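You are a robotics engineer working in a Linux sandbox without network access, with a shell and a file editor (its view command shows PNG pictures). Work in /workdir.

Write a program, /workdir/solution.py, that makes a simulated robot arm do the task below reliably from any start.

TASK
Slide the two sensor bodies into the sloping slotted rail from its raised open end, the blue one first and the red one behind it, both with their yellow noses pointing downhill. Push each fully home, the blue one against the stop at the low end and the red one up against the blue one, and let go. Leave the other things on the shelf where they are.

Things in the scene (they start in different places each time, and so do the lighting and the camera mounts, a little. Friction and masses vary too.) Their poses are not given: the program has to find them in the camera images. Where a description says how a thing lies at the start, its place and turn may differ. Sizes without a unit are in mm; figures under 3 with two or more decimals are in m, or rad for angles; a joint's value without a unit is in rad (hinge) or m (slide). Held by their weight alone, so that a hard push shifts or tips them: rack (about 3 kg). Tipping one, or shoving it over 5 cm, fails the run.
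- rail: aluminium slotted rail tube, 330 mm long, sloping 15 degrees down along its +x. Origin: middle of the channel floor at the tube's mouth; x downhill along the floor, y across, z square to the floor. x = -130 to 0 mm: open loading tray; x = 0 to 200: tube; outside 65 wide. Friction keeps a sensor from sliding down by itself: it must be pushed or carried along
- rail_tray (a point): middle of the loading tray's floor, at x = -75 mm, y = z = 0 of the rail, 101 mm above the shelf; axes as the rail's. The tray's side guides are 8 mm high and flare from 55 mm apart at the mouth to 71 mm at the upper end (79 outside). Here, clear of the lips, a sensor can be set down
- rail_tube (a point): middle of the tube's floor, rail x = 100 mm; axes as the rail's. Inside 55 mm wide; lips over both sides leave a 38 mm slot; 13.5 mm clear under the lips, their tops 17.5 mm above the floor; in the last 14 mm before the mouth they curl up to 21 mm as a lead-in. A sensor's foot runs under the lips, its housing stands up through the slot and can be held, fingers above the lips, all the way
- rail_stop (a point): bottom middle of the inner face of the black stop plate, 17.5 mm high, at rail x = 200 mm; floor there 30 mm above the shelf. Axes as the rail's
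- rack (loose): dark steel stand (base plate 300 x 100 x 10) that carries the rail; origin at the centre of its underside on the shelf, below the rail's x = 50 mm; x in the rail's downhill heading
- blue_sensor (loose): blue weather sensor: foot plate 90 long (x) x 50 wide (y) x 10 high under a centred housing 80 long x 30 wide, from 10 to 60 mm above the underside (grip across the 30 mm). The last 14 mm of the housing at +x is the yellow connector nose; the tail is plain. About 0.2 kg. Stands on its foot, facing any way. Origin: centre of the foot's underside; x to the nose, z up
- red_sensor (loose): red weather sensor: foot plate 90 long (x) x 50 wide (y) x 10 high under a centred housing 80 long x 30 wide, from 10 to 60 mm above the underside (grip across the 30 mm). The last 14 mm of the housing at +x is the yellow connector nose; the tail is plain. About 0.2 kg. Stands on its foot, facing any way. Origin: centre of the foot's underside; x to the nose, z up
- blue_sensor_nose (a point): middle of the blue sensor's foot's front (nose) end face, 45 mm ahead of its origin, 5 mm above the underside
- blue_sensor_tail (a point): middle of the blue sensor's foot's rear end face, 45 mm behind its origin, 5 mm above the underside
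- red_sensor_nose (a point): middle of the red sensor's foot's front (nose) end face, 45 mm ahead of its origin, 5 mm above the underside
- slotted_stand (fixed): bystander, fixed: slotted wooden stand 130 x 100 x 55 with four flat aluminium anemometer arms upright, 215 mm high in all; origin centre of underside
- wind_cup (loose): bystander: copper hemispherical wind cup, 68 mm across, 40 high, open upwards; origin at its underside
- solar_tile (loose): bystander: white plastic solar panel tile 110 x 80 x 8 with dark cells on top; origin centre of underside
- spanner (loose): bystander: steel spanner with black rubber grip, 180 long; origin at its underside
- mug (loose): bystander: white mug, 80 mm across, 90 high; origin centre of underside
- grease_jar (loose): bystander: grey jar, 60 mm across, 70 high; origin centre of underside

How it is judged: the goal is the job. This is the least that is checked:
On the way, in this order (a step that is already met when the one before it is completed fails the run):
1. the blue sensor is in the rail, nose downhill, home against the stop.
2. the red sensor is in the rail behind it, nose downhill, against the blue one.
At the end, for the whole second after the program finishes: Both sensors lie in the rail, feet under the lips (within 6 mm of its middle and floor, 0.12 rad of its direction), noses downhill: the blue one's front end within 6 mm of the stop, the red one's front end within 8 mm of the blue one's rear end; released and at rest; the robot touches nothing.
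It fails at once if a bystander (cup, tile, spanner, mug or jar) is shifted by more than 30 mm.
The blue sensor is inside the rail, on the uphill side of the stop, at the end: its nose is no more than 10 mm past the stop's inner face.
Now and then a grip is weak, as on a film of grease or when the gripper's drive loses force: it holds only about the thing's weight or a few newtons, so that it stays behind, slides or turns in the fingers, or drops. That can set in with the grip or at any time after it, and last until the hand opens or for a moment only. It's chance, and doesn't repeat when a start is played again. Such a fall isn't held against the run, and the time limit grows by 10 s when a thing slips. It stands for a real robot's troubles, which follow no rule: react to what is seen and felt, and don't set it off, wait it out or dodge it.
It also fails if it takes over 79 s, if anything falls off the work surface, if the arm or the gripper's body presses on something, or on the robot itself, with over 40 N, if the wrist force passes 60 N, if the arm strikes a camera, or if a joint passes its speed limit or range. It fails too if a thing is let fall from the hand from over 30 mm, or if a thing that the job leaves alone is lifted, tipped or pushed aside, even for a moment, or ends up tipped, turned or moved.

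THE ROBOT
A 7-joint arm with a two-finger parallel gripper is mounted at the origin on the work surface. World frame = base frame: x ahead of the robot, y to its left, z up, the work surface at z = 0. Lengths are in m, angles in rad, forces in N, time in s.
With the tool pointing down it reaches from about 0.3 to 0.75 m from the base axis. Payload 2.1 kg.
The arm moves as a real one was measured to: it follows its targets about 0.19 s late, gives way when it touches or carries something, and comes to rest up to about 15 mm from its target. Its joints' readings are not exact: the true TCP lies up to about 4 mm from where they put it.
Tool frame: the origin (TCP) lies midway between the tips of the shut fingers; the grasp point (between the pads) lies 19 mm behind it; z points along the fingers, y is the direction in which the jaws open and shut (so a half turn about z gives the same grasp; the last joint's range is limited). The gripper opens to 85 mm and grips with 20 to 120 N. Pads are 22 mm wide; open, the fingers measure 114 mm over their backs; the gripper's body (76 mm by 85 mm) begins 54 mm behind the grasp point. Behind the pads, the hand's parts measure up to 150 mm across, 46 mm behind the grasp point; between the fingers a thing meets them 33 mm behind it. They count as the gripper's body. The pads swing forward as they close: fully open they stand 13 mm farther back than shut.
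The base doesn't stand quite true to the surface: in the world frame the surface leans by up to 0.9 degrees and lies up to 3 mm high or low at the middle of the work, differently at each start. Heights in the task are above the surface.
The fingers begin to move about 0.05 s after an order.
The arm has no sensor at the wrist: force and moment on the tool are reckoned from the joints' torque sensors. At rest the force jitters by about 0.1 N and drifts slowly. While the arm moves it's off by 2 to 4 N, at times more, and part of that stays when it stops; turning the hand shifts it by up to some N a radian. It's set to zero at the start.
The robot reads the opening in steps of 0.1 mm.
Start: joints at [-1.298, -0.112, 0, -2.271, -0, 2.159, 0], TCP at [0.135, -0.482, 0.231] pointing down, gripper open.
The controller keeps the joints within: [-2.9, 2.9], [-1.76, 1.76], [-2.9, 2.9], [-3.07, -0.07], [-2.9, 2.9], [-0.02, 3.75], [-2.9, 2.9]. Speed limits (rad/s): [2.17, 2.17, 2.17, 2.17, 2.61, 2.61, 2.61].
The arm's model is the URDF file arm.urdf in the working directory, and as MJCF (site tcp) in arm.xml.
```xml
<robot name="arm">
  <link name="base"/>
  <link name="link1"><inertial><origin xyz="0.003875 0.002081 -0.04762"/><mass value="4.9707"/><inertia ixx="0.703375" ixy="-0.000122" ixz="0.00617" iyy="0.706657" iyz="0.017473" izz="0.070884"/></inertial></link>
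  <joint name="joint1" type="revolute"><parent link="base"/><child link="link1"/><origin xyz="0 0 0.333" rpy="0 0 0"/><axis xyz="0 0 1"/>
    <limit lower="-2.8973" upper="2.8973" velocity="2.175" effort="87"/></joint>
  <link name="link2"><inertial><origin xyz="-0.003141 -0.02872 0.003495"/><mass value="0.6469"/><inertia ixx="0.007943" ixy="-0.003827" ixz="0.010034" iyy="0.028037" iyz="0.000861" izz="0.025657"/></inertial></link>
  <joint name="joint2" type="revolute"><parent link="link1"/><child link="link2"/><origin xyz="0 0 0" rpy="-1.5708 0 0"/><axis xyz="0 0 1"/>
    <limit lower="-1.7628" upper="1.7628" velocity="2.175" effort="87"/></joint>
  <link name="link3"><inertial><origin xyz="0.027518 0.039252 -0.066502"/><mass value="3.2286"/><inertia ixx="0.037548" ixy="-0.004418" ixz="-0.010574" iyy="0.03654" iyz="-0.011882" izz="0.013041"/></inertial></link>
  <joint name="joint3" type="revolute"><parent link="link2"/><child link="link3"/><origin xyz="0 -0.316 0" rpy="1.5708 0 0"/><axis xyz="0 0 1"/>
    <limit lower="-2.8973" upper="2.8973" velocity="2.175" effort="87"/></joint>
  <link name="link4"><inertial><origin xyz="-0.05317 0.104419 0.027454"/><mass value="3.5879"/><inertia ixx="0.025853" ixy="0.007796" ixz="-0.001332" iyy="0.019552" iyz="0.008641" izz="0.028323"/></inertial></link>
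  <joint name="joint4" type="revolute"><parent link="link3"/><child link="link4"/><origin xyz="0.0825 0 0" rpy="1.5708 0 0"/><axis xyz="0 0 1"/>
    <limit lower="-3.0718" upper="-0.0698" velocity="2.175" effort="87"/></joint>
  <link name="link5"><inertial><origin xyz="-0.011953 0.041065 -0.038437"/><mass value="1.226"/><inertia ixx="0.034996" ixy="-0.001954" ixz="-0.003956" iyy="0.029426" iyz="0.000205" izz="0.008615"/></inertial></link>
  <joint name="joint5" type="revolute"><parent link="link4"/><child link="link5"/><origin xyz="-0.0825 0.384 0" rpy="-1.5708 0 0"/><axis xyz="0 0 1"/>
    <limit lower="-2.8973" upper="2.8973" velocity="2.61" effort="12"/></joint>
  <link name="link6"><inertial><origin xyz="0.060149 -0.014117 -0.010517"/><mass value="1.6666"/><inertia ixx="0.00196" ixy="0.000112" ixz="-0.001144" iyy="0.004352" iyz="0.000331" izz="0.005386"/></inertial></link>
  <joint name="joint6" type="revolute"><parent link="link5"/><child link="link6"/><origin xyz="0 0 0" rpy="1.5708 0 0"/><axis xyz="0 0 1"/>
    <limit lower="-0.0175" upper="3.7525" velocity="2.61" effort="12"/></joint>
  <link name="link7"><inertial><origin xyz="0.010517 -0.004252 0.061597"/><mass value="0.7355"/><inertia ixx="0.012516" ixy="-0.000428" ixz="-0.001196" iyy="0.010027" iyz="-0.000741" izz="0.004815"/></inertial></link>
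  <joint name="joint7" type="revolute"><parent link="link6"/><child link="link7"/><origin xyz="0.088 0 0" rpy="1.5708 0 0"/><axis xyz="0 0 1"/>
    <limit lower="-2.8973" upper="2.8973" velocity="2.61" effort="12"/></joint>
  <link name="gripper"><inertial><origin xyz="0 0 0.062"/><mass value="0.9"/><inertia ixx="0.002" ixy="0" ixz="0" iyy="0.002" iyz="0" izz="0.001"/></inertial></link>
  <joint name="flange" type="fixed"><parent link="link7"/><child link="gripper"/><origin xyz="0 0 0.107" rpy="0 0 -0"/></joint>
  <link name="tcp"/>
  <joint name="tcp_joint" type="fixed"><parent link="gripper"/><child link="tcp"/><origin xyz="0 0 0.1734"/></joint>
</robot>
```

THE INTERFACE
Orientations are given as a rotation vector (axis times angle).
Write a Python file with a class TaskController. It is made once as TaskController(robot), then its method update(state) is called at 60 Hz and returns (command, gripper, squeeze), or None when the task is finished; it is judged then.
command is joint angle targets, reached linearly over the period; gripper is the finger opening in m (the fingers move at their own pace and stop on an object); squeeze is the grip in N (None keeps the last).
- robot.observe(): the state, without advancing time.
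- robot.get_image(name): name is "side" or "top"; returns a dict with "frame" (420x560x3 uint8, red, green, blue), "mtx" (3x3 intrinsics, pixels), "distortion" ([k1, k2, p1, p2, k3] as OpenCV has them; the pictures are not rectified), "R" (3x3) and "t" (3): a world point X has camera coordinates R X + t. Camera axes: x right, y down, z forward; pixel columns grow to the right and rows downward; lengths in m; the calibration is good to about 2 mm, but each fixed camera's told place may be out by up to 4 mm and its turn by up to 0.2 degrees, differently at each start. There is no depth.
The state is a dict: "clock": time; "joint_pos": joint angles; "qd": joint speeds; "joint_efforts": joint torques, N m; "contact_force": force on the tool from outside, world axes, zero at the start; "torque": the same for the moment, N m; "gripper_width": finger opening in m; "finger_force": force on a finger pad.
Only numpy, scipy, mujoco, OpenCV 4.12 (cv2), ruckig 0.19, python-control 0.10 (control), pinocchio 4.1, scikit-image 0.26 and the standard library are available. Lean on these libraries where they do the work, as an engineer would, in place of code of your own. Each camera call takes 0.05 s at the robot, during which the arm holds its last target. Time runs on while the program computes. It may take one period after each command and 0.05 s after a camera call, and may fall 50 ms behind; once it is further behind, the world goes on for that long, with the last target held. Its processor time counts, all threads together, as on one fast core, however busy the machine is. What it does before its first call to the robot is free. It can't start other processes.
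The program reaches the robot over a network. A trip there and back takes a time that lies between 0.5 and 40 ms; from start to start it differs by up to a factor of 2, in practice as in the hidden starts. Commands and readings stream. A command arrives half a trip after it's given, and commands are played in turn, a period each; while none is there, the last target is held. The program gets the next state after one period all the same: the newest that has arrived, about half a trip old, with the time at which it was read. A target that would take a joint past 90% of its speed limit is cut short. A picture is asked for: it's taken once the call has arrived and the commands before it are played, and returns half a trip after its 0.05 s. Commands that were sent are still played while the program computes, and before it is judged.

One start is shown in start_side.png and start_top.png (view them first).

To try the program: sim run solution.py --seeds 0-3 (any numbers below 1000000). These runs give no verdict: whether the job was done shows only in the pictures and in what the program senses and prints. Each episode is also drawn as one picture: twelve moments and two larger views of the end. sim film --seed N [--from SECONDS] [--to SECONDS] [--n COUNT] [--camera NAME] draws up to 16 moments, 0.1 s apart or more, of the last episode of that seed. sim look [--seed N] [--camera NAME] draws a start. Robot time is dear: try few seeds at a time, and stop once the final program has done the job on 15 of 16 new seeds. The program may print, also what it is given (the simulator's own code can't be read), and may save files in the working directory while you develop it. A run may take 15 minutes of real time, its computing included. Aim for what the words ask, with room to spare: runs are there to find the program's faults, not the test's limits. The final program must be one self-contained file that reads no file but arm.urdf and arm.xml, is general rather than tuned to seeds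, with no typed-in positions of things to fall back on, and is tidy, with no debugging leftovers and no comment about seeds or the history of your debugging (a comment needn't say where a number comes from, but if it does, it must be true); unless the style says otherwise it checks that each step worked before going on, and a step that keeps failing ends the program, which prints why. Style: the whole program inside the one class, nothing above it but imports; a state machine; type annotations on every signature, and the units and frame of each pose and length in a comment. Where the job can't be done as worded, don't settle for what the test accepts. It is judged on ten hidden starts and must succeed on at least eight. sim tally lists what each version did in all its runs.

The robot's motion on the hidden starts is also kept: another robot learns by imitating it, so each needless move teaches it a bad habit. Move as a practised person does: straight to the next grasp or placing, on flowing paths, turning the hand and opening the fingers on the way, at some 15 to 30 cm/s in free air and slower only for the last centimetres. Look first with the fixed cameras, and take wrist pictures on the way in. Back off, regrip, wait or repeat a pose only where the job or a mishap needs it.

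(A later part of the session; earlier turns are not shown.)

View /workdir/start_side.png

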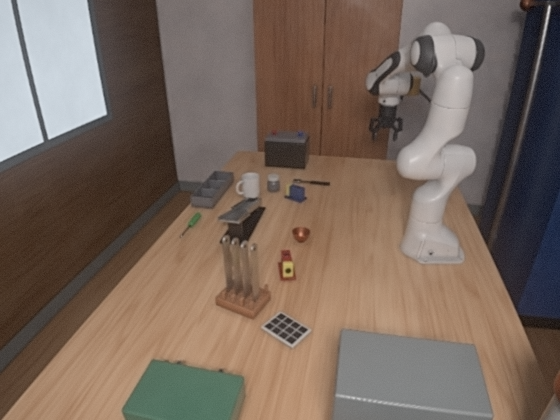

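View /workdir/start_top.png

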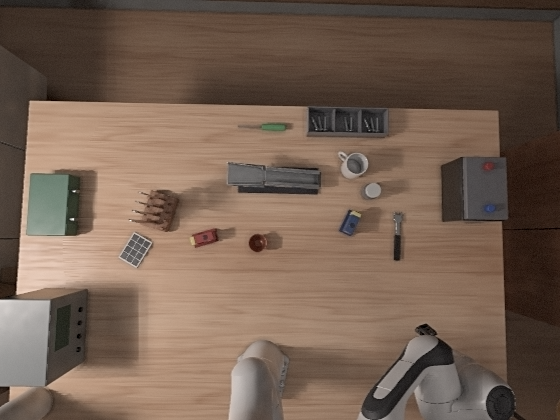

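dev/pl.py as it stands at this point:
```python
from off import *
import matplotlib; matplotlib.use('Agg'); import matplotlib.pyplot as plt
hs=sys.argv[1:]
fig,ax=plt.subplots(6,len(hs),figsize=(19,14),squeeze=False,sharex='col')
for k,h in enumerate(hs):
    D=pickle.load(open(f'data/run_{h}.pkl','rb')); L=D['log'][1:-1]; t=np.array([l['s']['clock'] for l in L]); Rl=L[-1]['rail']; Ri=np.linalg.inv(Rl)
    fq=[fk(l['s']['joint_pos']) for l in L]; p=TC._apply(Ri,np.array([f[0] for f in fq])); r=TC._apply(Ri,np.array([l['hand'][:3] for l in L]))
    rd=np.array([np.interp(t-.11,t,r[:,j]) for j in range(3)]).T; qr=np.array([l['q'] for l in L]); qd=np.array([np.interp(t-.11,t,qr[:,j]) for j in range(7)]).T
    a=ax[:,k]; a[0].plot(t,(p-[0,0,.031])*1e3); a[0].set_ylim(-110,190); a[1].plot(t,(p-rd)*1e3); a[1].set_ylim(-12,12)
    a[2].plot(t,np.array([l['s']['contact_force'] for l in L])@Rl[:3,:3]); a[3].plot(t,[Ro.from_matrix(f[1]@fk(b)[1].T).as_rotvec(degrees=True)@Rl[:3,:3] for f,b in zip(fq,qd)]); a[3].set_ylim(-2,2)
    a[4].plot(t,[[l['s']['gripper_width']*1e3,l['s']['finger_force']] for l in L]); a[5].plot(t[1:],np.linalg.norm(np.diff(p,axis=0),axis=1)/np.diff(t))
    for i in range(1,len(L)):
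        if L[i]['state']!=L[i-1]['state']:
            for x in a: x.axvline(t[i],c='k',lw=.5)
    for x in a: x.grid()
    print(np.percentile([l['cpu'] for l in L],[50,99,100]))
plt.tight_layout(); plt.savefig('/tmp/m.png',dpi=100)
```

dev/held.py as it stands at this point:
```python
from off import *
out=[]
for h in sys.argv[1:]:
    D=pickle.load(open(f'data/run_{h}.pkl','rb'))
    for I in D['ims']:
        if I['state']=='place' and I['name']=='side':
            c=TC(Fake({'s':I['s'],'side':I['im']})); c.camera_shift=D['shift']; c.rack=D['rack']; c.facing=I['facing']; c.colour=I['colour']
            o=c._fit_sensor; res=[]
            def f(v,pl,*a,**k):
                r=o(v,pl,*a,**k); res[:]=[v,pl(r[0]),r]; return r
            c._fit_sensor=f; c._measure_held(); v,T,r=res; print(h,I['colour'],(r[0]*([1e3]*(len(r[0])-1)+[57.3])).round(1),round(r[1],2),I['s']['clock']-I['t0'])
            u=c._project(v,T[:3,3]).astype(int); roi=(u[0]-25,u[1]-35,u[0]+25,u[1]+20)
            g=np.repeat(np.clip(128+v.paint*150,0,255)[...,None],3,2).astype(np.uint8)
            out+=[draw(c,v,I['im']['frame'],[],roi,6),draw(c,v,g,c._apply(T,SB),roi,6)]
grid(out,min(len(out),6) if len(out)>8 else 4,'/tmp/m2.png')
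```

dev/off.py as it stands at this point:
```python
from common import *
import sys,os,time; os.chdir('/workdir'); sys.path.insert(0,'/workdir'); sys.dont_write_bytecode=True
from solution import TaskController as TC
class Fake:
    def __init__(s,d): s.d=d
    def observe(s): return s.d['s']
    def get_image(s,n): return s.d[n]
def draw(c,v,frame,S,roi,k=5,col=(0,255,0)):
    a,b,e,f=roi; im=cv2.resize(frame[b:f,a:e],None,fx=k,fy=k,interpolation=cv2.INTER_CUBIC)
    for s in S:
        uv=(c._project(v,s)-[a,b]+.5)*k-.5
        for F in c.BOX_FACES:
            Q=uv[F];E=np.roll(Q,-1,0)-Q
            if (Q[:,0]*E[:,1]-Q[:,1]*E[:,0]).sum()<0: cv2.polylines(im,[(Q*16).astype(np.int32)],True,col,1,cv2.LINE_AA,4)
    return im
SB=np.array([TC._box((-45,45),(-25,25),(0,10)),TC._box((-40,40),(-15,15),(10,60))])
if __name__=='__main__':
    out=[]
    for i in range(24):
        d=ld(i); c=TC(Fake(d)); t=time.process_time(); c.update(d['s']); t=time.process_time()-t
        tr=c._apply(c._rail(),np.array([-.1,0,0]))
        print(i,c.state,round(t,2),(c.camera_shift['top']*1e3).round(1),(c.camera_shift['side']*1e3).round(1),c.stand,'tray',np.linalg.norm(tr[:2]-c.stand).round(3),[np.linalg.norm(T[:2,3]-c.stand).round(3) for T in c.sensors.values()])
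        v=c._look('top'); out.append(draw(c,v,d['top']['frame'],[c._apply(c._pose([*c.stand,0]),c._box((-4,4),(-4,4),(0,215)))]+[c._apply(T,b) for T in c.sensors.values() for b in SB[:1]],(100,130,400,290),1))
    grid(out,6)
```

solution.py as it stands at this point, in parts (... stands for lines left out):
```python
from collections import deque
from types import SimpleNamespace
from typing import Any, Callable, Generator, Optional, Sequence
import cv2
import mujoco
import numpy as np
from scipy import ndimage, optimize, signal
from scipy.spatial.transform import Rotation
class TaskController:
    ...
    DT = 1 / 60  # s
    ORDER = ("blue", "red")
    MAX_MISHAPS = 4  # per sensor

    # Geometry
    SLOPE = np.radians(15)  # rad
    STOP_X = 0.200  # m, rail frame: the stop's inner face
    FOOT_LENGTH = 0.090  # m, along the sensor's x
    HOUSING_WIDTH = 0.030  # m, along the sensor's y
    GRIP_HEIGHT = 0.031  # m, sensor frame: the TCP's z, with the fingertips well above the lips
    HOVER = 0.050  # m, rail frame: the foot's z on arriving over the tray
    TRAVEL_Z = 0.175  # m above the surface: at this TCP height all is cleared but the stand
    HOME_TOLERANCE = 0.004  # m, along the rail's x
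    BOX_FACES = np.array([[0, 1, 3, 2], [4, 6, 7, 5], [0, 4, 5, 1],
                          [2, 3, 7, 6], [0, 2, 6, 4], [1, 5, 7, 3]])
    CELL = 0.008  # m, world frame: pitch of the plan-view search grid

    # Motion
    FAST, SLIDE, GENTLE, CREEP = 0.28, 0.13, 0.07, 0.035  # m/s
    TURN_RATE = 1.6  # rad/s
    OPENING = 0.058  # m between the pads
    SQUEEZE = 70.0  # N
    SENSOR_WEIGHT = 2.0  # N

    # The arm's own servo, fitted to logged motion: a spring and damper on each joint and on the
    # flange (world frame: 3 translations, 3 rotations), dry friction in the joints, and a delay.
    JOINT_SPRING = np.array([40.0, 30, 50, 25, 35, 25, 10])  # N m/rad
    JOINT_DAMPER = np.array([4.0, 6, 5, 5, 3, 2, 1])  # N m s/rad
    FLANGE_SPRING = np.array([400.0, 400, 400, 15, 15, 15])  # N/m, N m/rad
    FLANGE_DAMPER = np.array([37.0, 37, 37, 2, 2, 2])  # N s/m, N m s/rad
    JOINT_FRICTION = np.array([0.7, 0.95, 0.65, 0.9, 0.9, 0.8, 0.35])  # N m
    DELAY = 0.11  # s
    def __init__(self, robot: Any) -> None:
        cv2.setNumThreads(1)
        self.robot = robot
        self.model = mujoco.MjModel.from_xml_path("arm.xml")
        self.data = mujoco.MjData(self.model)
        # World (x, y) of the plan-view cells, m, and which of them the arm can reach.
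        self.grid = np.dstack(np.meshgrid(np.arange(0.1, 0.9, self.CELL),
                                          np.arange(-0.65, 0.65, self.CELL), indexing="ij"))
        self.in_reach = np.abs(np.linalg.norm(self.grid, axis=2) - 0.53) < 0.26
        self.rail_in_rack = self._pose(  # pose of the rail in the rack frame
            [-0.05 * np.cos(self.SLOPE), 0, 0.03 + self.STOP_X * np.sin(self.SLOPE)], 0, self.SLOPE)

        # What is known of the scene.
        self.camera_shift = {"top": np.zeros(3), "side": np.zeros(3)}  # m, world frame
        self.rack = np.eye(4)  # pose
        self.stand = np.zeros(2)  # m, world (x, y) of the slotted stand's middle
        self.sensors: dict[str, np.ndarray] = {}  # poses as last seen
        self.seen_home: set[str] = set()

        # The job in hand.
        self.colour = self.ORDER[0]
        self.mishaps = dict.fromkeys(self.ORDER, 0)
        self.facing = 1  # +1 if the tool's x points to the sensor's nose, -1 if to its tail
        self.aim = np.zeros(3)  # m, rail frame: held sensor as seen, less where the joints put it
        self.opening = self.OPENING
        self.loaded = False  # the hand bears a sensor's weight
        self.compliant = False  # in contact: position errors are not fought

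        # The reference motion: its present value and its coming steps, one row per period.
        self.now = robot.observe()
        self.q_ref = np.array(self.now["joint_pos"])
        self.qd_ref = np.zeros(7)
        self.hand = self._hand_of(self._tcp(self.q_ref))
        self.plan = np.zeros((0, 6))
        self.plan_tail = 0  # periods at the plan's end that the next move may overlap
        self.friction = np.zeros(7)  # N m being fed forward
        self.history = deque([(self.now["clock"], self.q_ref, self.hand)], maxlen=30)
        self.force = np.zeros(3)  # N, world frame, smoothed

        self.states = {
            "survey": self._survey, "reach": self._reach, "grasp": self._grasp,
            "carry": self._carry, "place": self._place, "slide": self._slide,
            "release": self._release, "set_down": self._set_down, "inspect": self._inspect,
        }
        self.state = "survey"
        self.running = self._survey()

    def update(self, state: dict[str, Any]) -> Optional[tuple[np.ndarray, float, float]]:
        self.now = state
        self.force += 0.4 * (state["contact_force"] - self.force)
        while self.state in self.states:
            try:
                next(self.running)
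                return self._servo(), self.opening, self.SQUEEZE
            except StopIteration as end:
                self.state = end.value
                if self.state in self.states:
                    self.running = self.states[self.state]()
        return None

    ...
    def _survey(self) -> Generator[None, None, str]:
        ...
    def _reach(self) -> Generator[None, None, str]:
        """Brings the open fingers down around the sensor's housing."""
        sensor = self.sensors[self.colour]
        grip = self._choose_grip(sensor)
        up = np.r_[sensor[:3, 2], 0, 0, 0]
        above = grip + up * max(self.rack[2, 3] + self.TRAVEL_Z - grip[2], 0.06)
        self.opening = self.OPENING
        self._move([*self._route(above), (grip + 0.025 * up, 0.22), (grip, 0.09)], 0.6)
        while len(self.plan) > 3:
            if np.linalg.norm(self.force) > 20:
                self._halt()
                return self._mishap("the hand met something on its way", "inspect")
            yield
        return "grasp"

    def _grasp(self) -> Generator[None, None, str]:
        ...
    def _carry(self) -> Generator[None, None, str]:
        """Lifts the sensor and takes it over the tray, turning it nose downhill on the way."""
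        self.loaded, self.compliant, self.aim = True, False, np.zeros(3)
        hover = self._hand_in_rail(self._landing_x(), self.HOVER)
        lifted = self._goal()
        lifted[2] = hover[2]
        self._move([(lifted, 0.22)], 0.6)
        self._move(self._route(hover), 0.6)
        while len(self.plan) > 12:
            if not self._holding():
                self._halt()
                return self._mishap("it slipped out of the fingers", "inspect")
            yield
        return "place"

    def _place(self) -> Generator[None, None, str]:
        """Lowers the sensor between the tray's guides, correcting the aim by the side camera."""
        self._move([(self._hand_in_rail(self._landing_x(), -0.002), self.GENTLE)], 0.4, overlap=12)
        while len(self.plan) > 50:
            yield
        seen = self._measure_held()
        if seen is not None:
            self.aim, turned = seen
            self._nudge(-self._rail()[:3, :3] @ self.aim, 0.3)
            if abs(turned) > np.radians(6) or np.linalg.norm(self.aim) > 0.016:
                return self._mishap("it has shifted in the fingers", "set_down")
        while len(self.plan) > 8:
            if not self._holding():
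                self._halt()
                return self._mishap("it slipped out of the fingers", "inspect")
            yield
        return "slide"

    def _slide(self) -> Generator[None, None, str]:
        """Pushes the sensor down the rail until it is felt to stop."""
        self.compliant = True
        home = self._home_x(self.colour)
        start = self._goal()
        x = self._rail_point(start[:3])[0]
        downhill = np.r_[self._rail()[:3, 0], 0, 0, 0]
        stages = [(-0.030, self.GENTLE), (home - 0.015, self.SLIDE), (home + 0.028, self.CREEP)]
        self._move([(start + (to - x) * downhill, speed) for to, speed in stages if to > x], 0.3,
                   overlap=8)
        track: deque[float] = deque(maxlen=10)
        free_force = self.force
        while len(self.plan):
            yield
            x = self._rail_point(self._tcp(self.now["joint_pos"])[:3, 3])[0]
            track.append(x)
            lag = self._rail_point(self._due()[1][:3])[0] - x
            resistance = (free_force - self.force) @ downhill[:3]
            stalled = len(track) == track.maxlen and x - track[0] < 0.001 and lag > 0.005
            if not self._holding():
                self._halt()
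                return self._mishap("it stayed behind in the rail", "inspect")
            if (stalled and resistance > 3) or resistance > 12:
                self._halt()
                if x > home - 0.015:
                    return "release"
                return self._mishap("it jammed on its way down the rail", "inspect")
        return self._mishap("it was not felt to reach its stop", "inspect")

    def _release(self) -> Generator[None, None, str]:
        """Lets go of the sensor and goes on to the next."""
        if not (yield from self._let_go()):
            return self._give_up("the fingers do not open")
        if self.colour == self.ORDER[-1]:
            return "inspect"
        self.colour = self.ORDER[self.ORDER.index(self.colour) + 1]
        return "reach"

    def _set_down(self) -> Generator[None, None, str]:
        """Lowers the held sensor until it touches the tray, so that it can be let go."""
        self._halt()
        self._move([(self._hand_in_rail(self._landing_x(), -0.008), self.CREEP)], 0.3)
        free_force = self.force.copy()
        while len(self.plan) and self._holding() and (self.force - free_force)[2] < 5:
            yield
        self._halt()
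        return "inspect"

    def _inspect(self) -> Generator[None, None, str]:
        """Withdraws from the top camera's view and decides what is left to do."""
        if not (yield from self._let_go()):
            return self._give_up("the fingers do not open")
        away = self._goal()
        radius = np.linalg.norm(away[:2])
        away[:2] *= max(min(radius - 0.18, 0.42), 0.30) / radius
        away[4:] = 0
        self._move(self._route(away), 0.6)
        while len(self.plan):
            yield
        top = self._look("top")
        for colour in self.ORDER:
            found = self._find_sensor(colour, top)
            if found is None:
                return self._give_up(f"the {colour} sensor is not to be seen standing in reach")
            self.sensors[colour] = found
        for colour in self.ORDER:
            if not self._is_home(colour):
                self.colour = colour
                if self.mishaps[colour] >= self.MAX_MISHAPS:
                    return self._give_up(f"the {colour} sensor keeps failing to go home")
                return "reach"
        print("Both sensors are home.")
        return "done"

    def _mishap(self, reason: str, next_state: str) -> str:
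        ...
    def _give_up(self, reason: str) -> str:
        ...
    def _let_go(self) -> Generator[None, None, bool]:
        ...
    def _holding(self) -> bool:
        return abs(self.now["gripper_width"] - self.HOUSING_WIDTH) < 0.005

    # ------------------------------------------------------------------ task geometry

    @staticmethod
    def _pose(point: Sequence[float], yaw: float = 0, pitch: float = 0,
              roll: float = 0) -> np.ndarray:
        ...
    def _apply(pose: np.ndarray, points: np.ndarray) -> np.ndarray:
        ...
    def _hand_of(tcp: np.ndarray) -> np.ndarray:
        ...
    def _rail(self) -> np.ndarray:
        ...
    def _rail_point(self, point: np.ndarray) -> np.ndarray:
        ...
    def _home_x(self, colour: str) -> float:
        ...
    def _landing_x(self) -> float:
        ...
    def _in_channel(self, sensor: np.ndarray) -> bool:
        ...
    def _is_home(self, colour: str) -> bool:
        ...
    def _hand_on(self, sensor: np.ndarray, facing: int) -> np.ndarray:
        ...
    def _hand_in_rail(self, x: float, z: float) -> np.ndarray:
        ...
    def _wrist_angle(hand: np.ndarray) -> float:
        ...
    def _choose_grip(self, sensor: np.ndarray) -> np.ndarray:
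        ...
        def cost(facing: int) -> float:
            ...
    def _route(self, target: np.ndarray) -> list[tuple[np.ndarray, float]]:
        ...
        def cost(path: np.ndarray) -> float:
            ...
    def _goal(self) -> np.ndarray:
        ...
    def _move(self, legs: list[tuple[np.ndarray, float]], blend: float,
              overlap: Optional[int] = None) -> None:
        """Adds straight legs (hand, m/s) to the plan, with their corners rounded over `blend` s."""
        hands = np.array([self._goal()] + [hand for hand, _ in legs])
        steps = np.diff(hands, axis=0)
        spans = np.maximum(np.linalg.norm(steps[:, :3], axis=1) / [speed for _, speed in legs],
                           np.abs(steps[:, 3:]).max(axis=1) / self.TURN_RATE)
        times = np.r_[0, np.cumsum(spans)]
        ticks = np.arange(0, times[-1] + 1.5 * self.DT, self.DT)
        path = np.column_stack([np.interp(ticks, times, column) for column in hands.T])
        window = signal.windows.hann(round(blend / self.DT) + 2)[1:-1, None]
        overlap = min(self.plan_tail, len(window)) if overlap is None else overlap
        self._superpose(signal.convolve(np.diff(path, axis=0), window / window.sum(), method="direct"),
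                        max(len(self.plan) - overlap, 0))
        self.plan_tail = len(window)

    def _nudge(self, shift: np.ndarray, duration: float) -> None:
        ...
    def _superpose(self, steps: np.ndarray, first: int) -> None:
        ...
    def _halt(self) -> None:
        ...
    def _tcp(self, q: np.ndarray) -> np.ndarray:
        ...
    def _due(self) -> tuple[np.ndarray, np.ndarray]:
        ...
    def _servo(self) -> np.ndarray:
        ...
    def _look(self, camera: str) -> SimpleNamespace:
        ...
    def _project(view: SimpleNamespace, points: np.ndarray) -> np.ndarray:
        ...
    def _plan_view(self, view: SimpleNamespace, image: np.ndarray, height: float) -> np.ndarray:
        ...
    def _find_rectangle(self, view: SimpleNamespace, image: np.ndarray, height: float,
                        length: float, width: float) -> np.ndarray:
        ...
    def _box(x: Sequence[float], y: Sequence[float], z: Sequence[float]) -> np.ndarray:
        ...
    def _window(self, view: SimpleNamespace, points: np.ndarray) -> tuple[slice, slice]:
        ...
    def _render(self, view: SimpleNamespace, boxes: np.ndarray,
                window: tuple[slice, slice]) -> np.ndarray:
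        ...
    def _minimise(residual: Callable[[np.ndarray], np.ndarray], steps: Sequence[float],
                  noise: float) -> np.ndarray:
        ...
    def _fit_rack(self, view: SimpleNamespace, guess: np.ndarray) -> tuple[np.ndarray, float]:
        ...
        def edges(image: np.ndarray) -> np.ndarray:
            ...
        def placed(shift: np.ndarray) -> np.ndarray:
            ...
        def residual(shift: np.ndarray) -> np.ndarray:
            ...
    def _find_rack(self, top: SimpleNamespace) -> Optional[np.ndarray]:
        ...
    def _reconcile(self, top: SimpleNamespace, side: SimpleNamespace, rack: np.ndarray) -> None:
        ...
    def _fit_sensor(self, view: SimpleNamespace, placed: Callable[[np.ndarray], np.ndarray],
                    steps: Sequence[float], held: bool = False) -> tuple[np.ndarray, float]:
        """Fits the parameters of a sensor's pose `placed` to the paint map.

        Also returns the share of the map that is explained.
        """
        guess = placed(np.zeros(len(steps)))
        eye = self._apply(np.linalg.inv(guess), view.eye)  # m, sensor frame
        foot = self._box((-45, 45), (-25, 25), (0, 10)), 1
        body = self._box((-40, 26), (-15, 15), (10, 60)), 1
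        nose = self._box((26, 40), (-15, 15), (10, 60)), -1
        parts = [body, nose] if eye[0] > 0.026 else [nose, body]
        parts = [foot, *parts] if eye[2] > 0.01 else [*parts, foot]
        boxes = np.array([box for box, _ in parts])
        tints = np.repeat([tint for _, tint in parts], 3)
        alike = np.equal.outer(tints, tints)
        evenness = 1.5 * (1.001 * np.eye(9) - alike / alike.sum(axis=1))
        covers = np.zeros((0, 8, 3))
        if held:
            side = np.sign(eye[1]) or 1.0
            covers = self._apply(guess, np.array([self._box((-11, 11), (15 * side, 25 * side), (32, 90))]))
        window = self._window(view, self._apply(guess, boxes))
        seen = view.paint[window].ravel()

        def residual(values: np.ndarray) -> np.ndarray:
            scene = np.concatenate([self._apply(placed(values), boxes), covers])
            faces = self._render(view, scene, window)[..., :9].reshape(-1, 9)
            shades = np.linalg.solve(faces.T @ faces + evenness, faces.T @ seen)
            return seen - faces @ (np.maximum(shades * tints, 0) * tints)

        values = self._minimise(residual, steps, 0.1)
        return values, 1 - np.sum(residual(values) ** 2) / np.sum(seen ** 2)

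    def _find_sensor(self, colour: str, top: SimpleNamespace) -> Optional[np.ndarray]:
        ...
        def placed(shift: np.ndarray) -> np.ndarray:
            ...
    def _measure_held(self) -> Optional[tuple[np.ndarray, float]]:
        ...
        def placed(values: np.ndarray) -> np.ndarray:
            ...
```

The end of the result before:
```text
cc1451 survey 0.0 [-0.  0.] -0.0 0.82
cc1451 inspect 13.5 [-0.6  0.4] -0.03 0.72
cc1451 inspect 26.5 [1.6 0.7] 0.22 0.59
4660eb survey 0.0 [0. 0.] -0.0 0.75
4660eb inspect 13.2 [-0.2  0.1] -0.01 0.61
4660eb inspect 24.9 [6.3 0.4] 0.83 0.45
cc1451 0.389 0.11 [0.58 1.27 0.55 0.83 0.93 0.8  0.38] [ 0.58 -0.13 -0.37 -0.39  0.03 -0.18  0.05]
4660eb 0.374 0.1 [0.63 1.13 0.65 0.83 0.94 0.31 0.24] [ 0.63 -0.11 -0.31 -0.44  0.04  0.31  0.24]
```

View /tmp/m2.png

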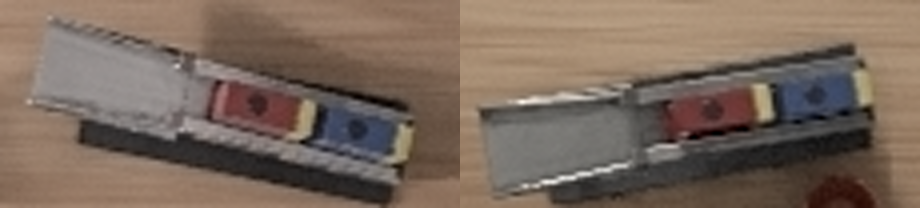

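```bash
cd /workdir; python3 - <<'E'
s=open('solution.py').read()
def rep(a,b):
    global s
    assert s.count(a)==1,(s.count(a),a); s=s.replace(a,b)
rep("""        self.force = np.zeros(3)  # N, world frame, smoothed
""","""        self.forces = deque([np.zeros(3)] * 36, maxlen=36)  # N, world frame: the last readings
""")
rep("""        self.force += 0.4 * (state["contact_force"] - self.force)
""","""        self.forces.append(np.array(state["contact_force"]))
""")
rep("np.linalg.norm(self.force) > 20","np.linalg.norm(self._felt()) > 12")
rep("HOVER = 0.050","HOVER = 0.060")
rep("0.28, 0.13, 0.07, 0.035","0.28, 0.14, 0.075, 0.03")
rep("TURN_RATE = 1.6  # rad/s","TURN_RATE = 1.8  # rad/s of the last joint")
rep("""np.abs(steps[:, 3:]).max(axis=1) / self.TURN_RATE)""","""np.abs(np.c_[np.diff(self._wrist_angle(hands.T)), 2 * steps[:, 4:]]).max(axis=1) / self.TURN_RATE)""")
rep("""        while len(self.plan) > 12:
            if not self._holding():""","""        while len(self.plan) > 26:
            if not self._holding():""")
rep("""        self._move([(self._hand_in_rail(self._landing_x(), -0.002), self.GENTLE)], 0.4, overlap=12)
        while len(self.plan) > 50:
            yield
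""","""        x, arriving = self._landing_x(), len(self.plan)
        self._move([(self._hand_in_rail(x, 0.008), self.GENTLE), (self._hand_in_rail(x, -0.001), 0.045)], 0.3, overlap=arriving)
        for _ in range(arriving - 3):
            yield
""")
rep("""        while len(self.plan) > 8:
            if not self._holding():""","""        while len(self.plan) > 18:
            if not self._holding():""")
rep("abs(turned) > np.radians(6)","abs(turned) > np.radians(9)")
a=s.index("        stages = [(-0.030"); b=s.index("    def _release")
s=s[:a]+'''        stages = [(-0.035, self.GENTLE), (home - 0.018, self.SLIDE), (home + 0.025, self.CREEP)]
        self._move([(start + (to - x) * downhill, speed) for to, speed in stages if to > x], 0.3)
        lags: deque[float] = deque(maxlen=9)  # m along the rail by which the hand trails its plan
        while len(self.plan):
            yield
            x = self._rail_point(self._tcp(self.now["joint_pos"])[:3, 3])[0]
            lags.append(self._rail_point(self._due()[1][:3])[0] - x)
            resistance = -self._felt() @ downhill[:3]
            if not self._holding():
                self._halt()
                return self._mishap("it stayed behind in the rail", "inspect")
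            if x > home - 0.015 and lags[-1] - lags[0] > 0.003 and resistance > 2:
                self._halt()
                return "release"
            if lags[-1] > 0.012 and resistance > 5 or lags[-1] > 0.025:
                self._halt()
                return self._mishap("it jammed on its way down the rail", "inspect")
        return self._mishap("it was not felt to reach its stop", "inspect")

'''+s[b:]
rep("""        free_force = self.force.copy()
        while len(self.plan) and self._holding() and (self.force - free_force)[2] < 5:""","""        while len(self.plan) and self._holding() and self._felt()[2] < 4:""")
rep("""        return abs(self.now["gripper_width"] - self.HOUSING_WIDTH) < 0.005
""",'''        return abs(self.now["gripper_width"] - self.HOUSING_WIDTH) < 0.005

    def _felt(self) -> np.ndarray:
        """The force on the tool that is new in the last half second, N, world frame."""
        readings = np.array(self.forces)
        return np.median(readings[-5:], axis=0) - np.median(readings[:12], axis=0)
''')
rep("""        top = self._look("top")
        for colour in self.ORDER:
            found = self._find_sensor(colour, top)
            if found is None:
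                return self._give_up(f"the {colour} sensor is not""","""        top = self._look("top")
        self.rack = self._fit_rack(top, self.rack)[0]
        for colour in self.ORDER:
            found = self._find_sensor(colour, top)
            if found is None:
                return self._give_up(f"the {colour} sensor is not""")
rep("""        def residual(values: np.ndarray) -> np.ndarray:
            scene = np.concatenate([self._apply(placed(values), boxes), covers])
            faces = self._render(view, scene, window)[..., :9].reshape(-1, 9)
            shades""","""        def render(values: np.ndarray) -> np.ndarray:
            scene = np.concatenate([self._apply(placed(values), boxes), covers])
            return self._render(view, scene, window)[..., :9].reshape(-1, 9)

        def residual(values: np.ndarray) -> np.ndarray:
            faces = render(values)
            shades""")
rep("""        return values, 1 - np.sum(residual(values) ** 2) / np.sum(seen ** 2)
""","""        around = render(values).sum(axis=1) > 0.03
        return values, 1 - np.sum(residual(values)[around] ** 2) / (np.sum(seen[around] ** 2) + 0.1)
""")
open('solution.py','w').write(s)
E
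sim run dev/wrap.py --seeds 2-5
```

```text
seed 2: ran (23.58 s, 0.38 s of it while the program computed)
  peaks (forces smoothed over 0.04 s; joint_speed as a share of its limit): {'wrist_N': 9.26, 'joint_speed': 0.71}
  printed:
    held blue (array([ 0. ,  2.5, -5.2]), np.float64(-1.4)) 0.034
    held red (array([ 0. , -1. ,  2.3]), np.float64(1.4)) 0.03
    Both sensors are home.
    69b2a8 survey@0.0 reach@0.4 grasp@3.2 carry@3.5 place@6.1 slide@7.1 release@10.4 reach@10.6 grasp@14.4 carry@14.7 place@16.7 slide@17.6 release@20.1 inspect@20.3 done@22.1
    blue [-1.4 -0.2  0. ] red [-2.2  1.2  0. ] 
seed 3: ran (22.6 s, 0.34 s of it while the program computed)
  peaks (forces smoothed over 0.04 s; joint_speed as a share of its limit): {'wrist_N': 6.9, 'joint_speed': 0.62}
  printed:
    held blue (array([ 0. ,  4.5, -4.5]), np.float64(-4.1)) 0.036
    held red (array([ 0. , -0.5, -2.5]), np.float64(-2.1)) 0.03
    Both sensors are home.
    ee5061 survey@0.0 reach@0.4 grasp@3.4 carry@3.7 place@6.0 slide@7.0 release@10.0 reach@10.2 grasp@13.2 carry@13.5 place@15.5 slide@16.5 release@18.9 inspect@19.1 done@21.1
    blue [-3.7 -0.6 -0. ] red [-3.   2.3  0. ] 
seed 4: stopped at 89.00 s: out of time (89.0 s, 1.14 s of it while the program computed)
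  peaks (forces smoothed over 0.04 s; joint_speed as a share of its limit): {'wrist_N': 5.44, 'joint_speed': 0.68}
  printed:
    held blue (array([ 0. ,  1.1, -2.7]), np.float64(2.4)) 0.022
    held red (array([ 0. , -3.7, -1.9]), np.float64(1.2)) 0.022
    24.8 s, red sensor: it was not felt to reach its stop.
seed 5: ran (26.8 s, 0.39 s of it while the program computed)
  peaks (forces smoothed over 0.04 s; joint_speed as a share of its limit): {'wrist_N': 10.73, 'joint_speed': 0.8}
  printed:
    held blue (array([ 0. ,  9.7, -0.2]), np.float64(-4.8)) 0.033
    9.1 s, blue sensor: it jammed on its way down the rail.
    13.4 s, blue sensor: it jammed on its way down the rail.
    held red (array([ 0. , -2. , -4.2]), np.float64(0.9)) 0.027
    Both sensors are home.
    99d673 survey@0.0 reach@0.3 grasp@4.5 carry@4.8 place@7.0 slide@8.0 inspect@9.1 reach@10.8 grasp@12.6 slide@12.9 inspect@13.4 reach@15.3 grasp@17.6 carry@17.9 place@19.9 slide@20.9 release@23.4 inspect@23.5 done@25.3
    blue [-3.6  2.4 -0. ] red [-1.3  3.2  0. ] 
seed 2 drawn, picture: /workdir/pics/film_32_2.png
seed 3 drawn, picture: /workdir/pics/film_32_3.png
seed 4 drawn, picture: /workdir/pics/film_32_4.png
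seed 5 drawn, picture: /workdir/pics/film_32_5.png
4 run
```

View /workdir/pics/film_32_4.png

```bash
cd /workdir/dev; python3 pl.py ee5061 99d673; python3 held.py 69b2a8 ee5061 99d673; cd ..;  sim film --seed 4 --from 18 --to 33 --n 16 --camera top
```

View /tmp/m.png

View /tmp/m2.png

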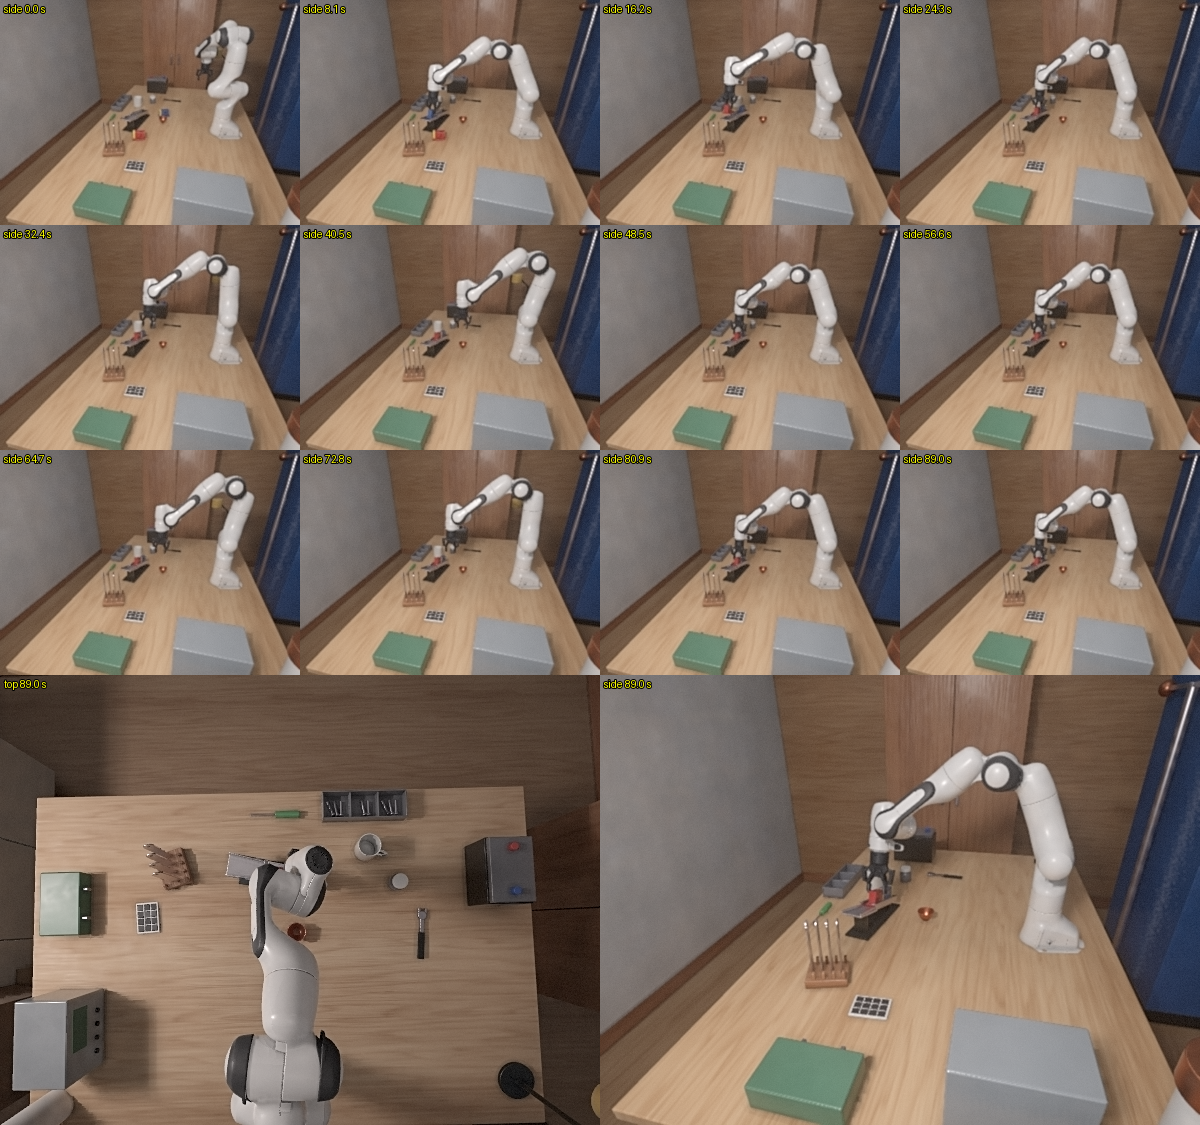

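```text
[0.     0.0022 0.0404]
[0.     0.0022 0.112 ]
69b2a8 blue [ 2.5 -5.2 -1.4] 0.98 0.06669999999999998
69b2a8 red [-1.   2.3  1.4] 0.99 0.06670000000000087
ee5061 blue [ 4.5 -4.5 -4.1] 0.98 0.07500000000000018
ee5061 red [-0.5 -2.5 -2.1] 0.99 0.07500000000000107
99d673 blue [ 9.7 -0.2 -4.8] 0.94 0.07500000000000018
99d673 red [-2.  -4.2  0.9] 0.99 0.07500000000000284
picture: /workdir/pics/part_0_4.png
```

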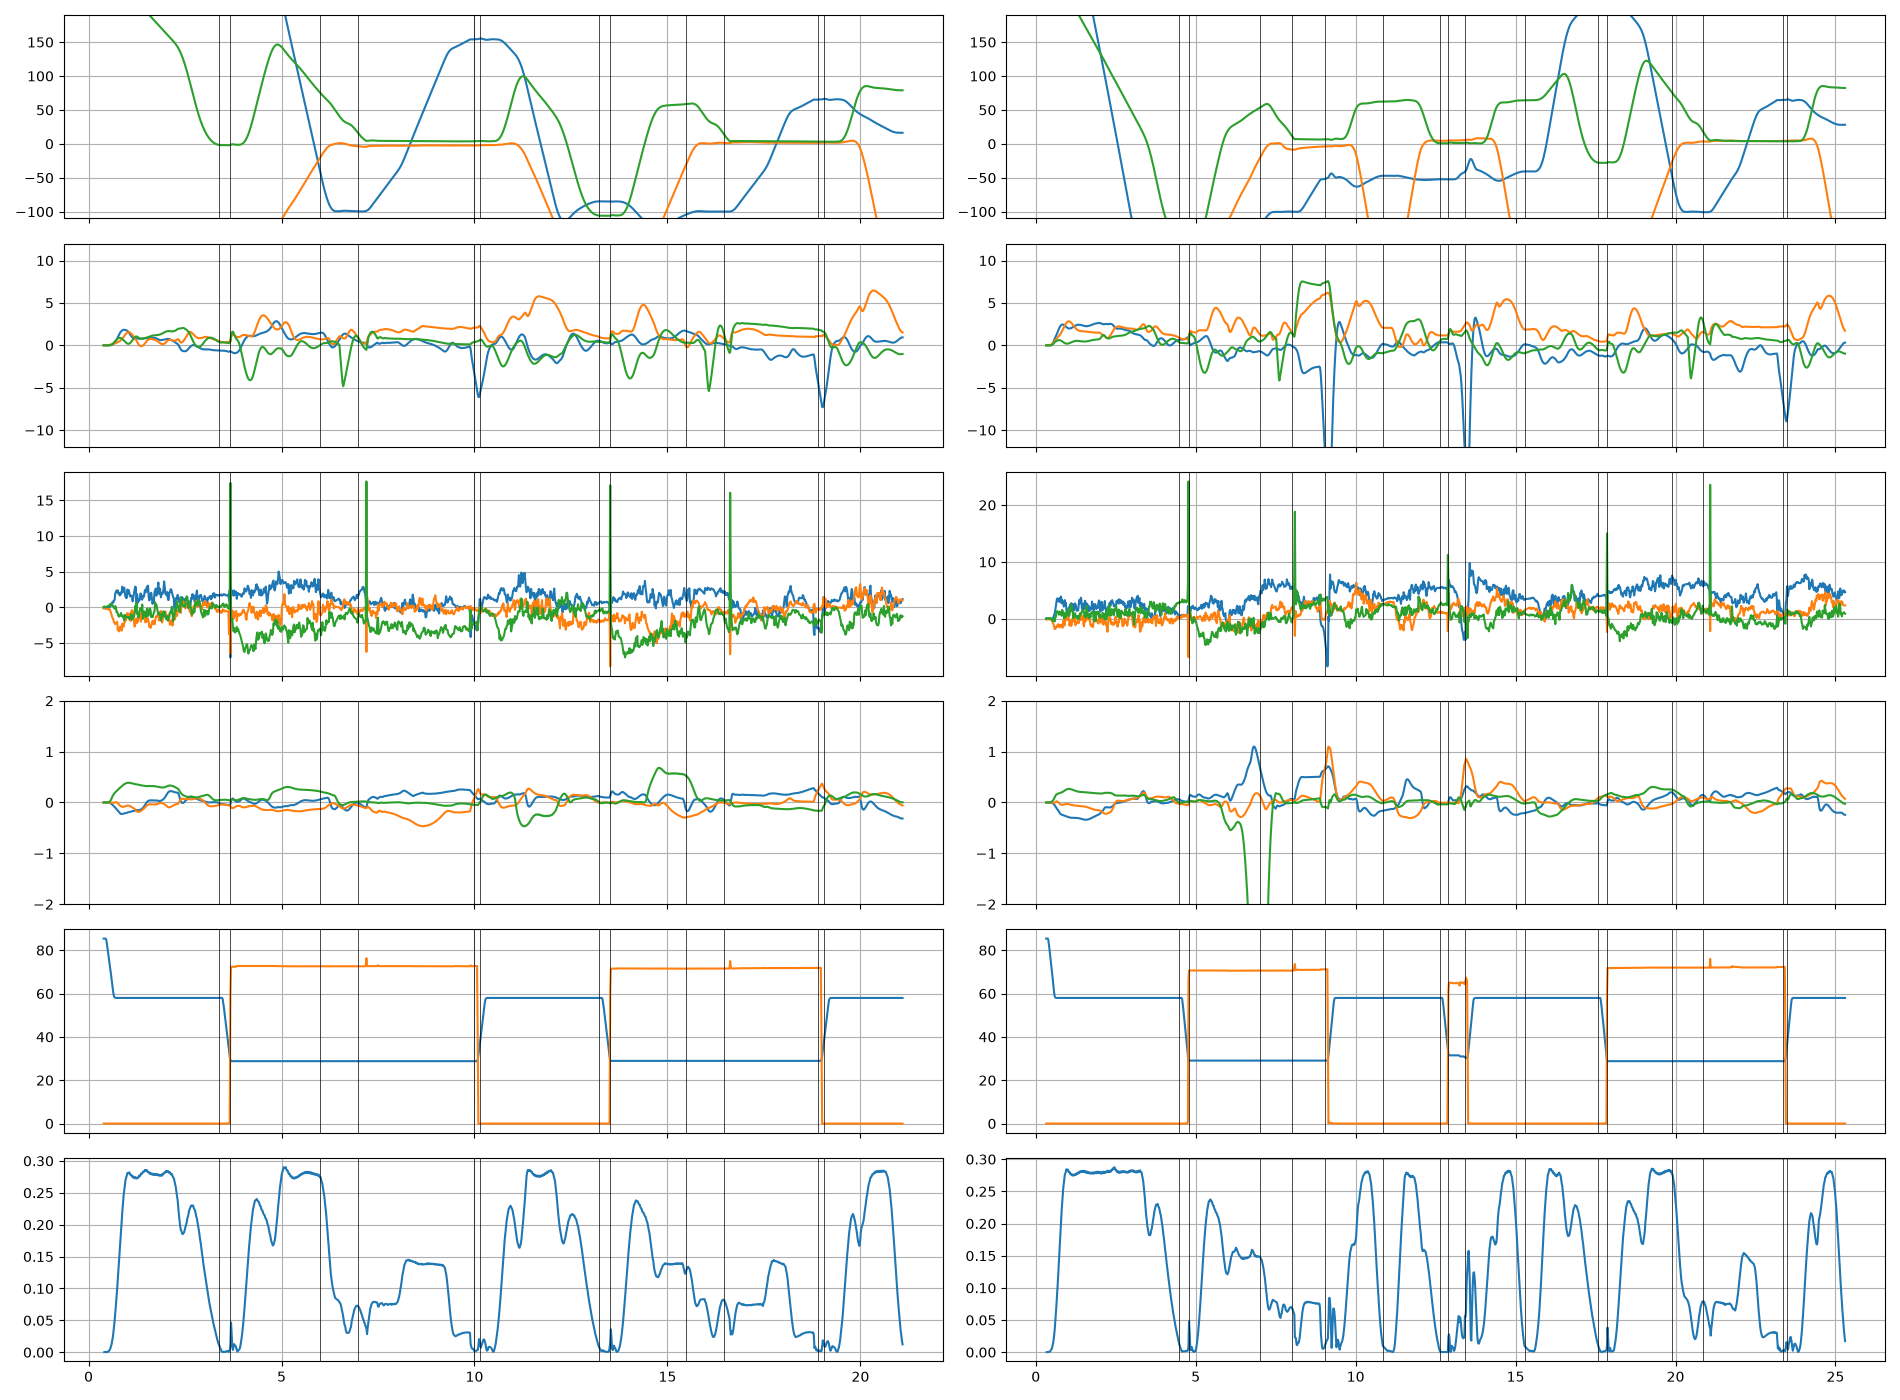

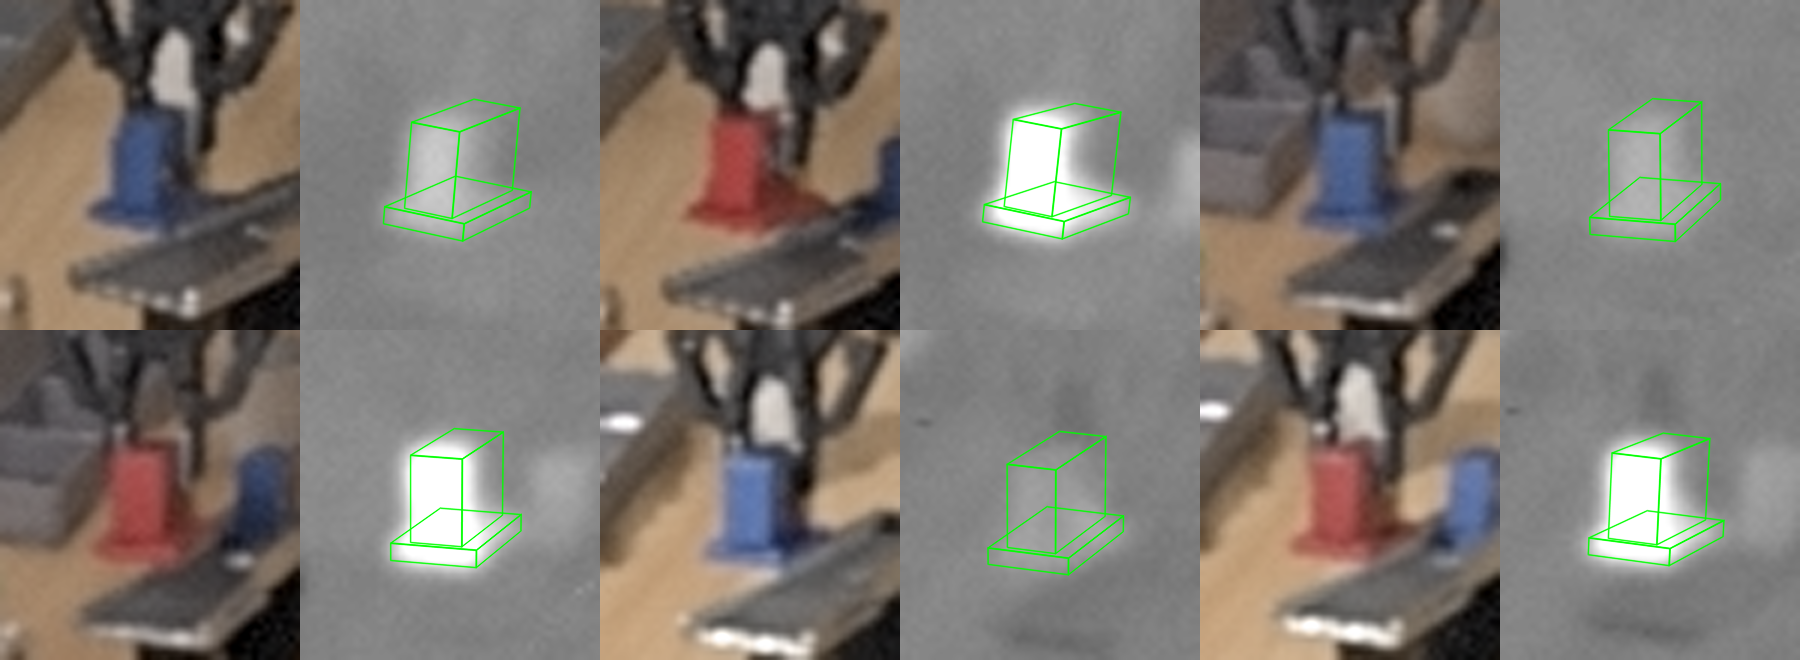

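View /workdir/pics/part_0_4.png

```bash
cd /workdir/dev; cat > tm.py <<'E'
from off import *
for h in sys.argv[1:]:
    D=pickle.load(open(f'data/run_{h}.pkl','rb')); L=D['log'][1:-1]; t=np.array([l['s']['clock'] for l in L]); q=np.array([l['s']['joint_pos'] for l in L]); Ri=np.linalg.inv(L[0]['rail'])
    for I in D['ims']:
        if I['state']=='place' and I['name']=='side':
            print(h,I['colour'],I['facing'])
            for dt in (-.3,-.2,-.1,0,.07):
                p,R,_=fk([np.interp(I['t0']+dt,t,q[:,j]) for j in range(7)]); X=Ri[:3,:3]@R[:,0]*I['facing']; print('   ',dt,(TC._apply(Ri,p)*1e3).round(1),np.degrees(X[1:]).round(1))
            print('    used',(TC._apply(Ri,fk(I['s']['joint_pos']-.05*I['s']['qd'])[0])*1e3).round(1))
E
python3 tm.py 69b2a8 ee5061 99d673
```

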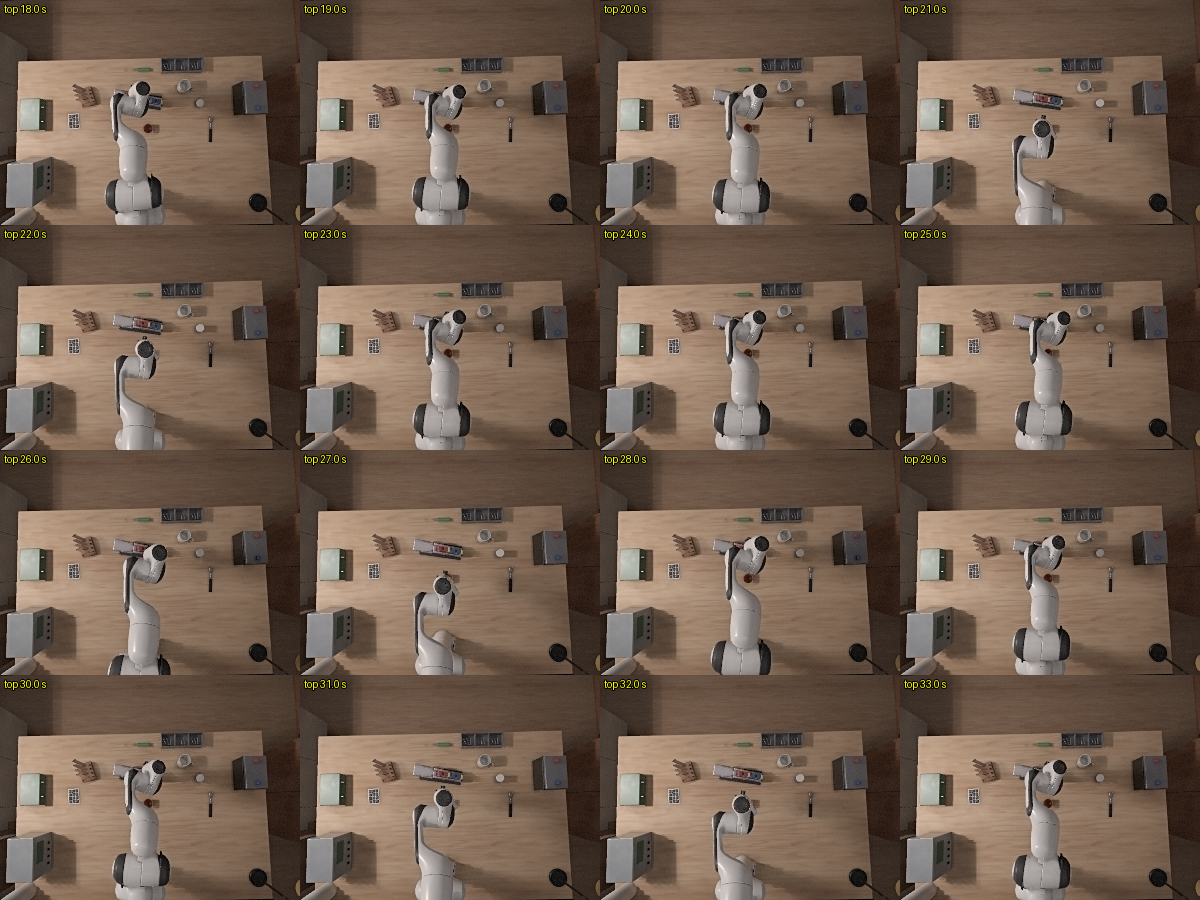

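```text
69b2a8 blue 1
    -0.3 [-75.4  -9.6  97.1] [11.7  1. ]
    -0.2 [-88.8  -3.4  93. ] [5.4 0.6]
    -0.1 [-96.7   0.1  87.4] [1.7 0.2]
    0 [-99.4   1.1  79.3] [0.3 0.1]
    0.07 [-99.4   1.   73.8] [0.1 0.1]
    used [-99.6   1.1  77.9]
69b2a8 red 1
    -0.3 [-126.4  -27.9   83.5] [6.2 2.2]
    -0.2 [-111.6  -12.6   86.7] [3.  1.2]
    -0.1 [-102.7   -2.9   85.3] [1.  0.6]
    0 [-99.8   0.6  78.7] [0.3 0.3]
    0.07 [-100.     1.    73.3] [0.1 0.2]
    used [-99.6   1.   77.5]
ee5061 blue 1
    -0.3 [-63.1 -12.3 100.8] [0.3 1.6]
    -0.2 [-83.   -5.1  95.2] [0.2 0.8]
    -0.1 [-95.2  -1.6  88.7] [0.2 0.2]
    0 [-99.4   0.1  80.5] [0.1 0.1]
    0.07 [-99.4   0.8  74.9] [0.  0.1]
    used [-99.9   0.6  78.5]
ee5061 red 1
    -0.3 [-102.3  -19.8   90.3] [15.6  1.8]
    -0.2 [-100.5   -8.6   90.3] [7.5 1.1]
    -0.1 [-99.4  -1.6  87.4] [2.4 0.5]
    0 [-99.3   1.   80.1] [0.4 0.2]
    0.07 [-99.6   1.   74.2] [0.2 0.2]
    used [-99.4   1.2  77.9]
99d673 blue -1
    -0.3 [-116.6  -11.8   87.4] [-18.3   1.1]
    -0.2 [-108.3   -4.7   89.7] [-9.   0.7]
    -0.1 [-103.1   -0.4   87.9] [-2.8  0.2]
    0 [-100.7    0.4   81. ] [-0.3 -0. ]
    0.07 [-100.5    0.7   75.5] [ 0.1 -0. ]
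    used [-100.4    0.1   79. ]
99d673 red -1
    -0.3 [-66.8 -16.6 101.3] [2.1 1.9]
    -0.2 [-85.3  -7.1  96.1] [1.  0.8]
    -0.1 [-96.5  -1.1  89.8] [0.4 0.2]
    0 [-100.4    1.4   81.4] [ 0.1 -0.1]
    0.07 [-100.5    1.8   75.8] [ 0.  -0.1]
    used [-100.9    1.8   79.4]
```

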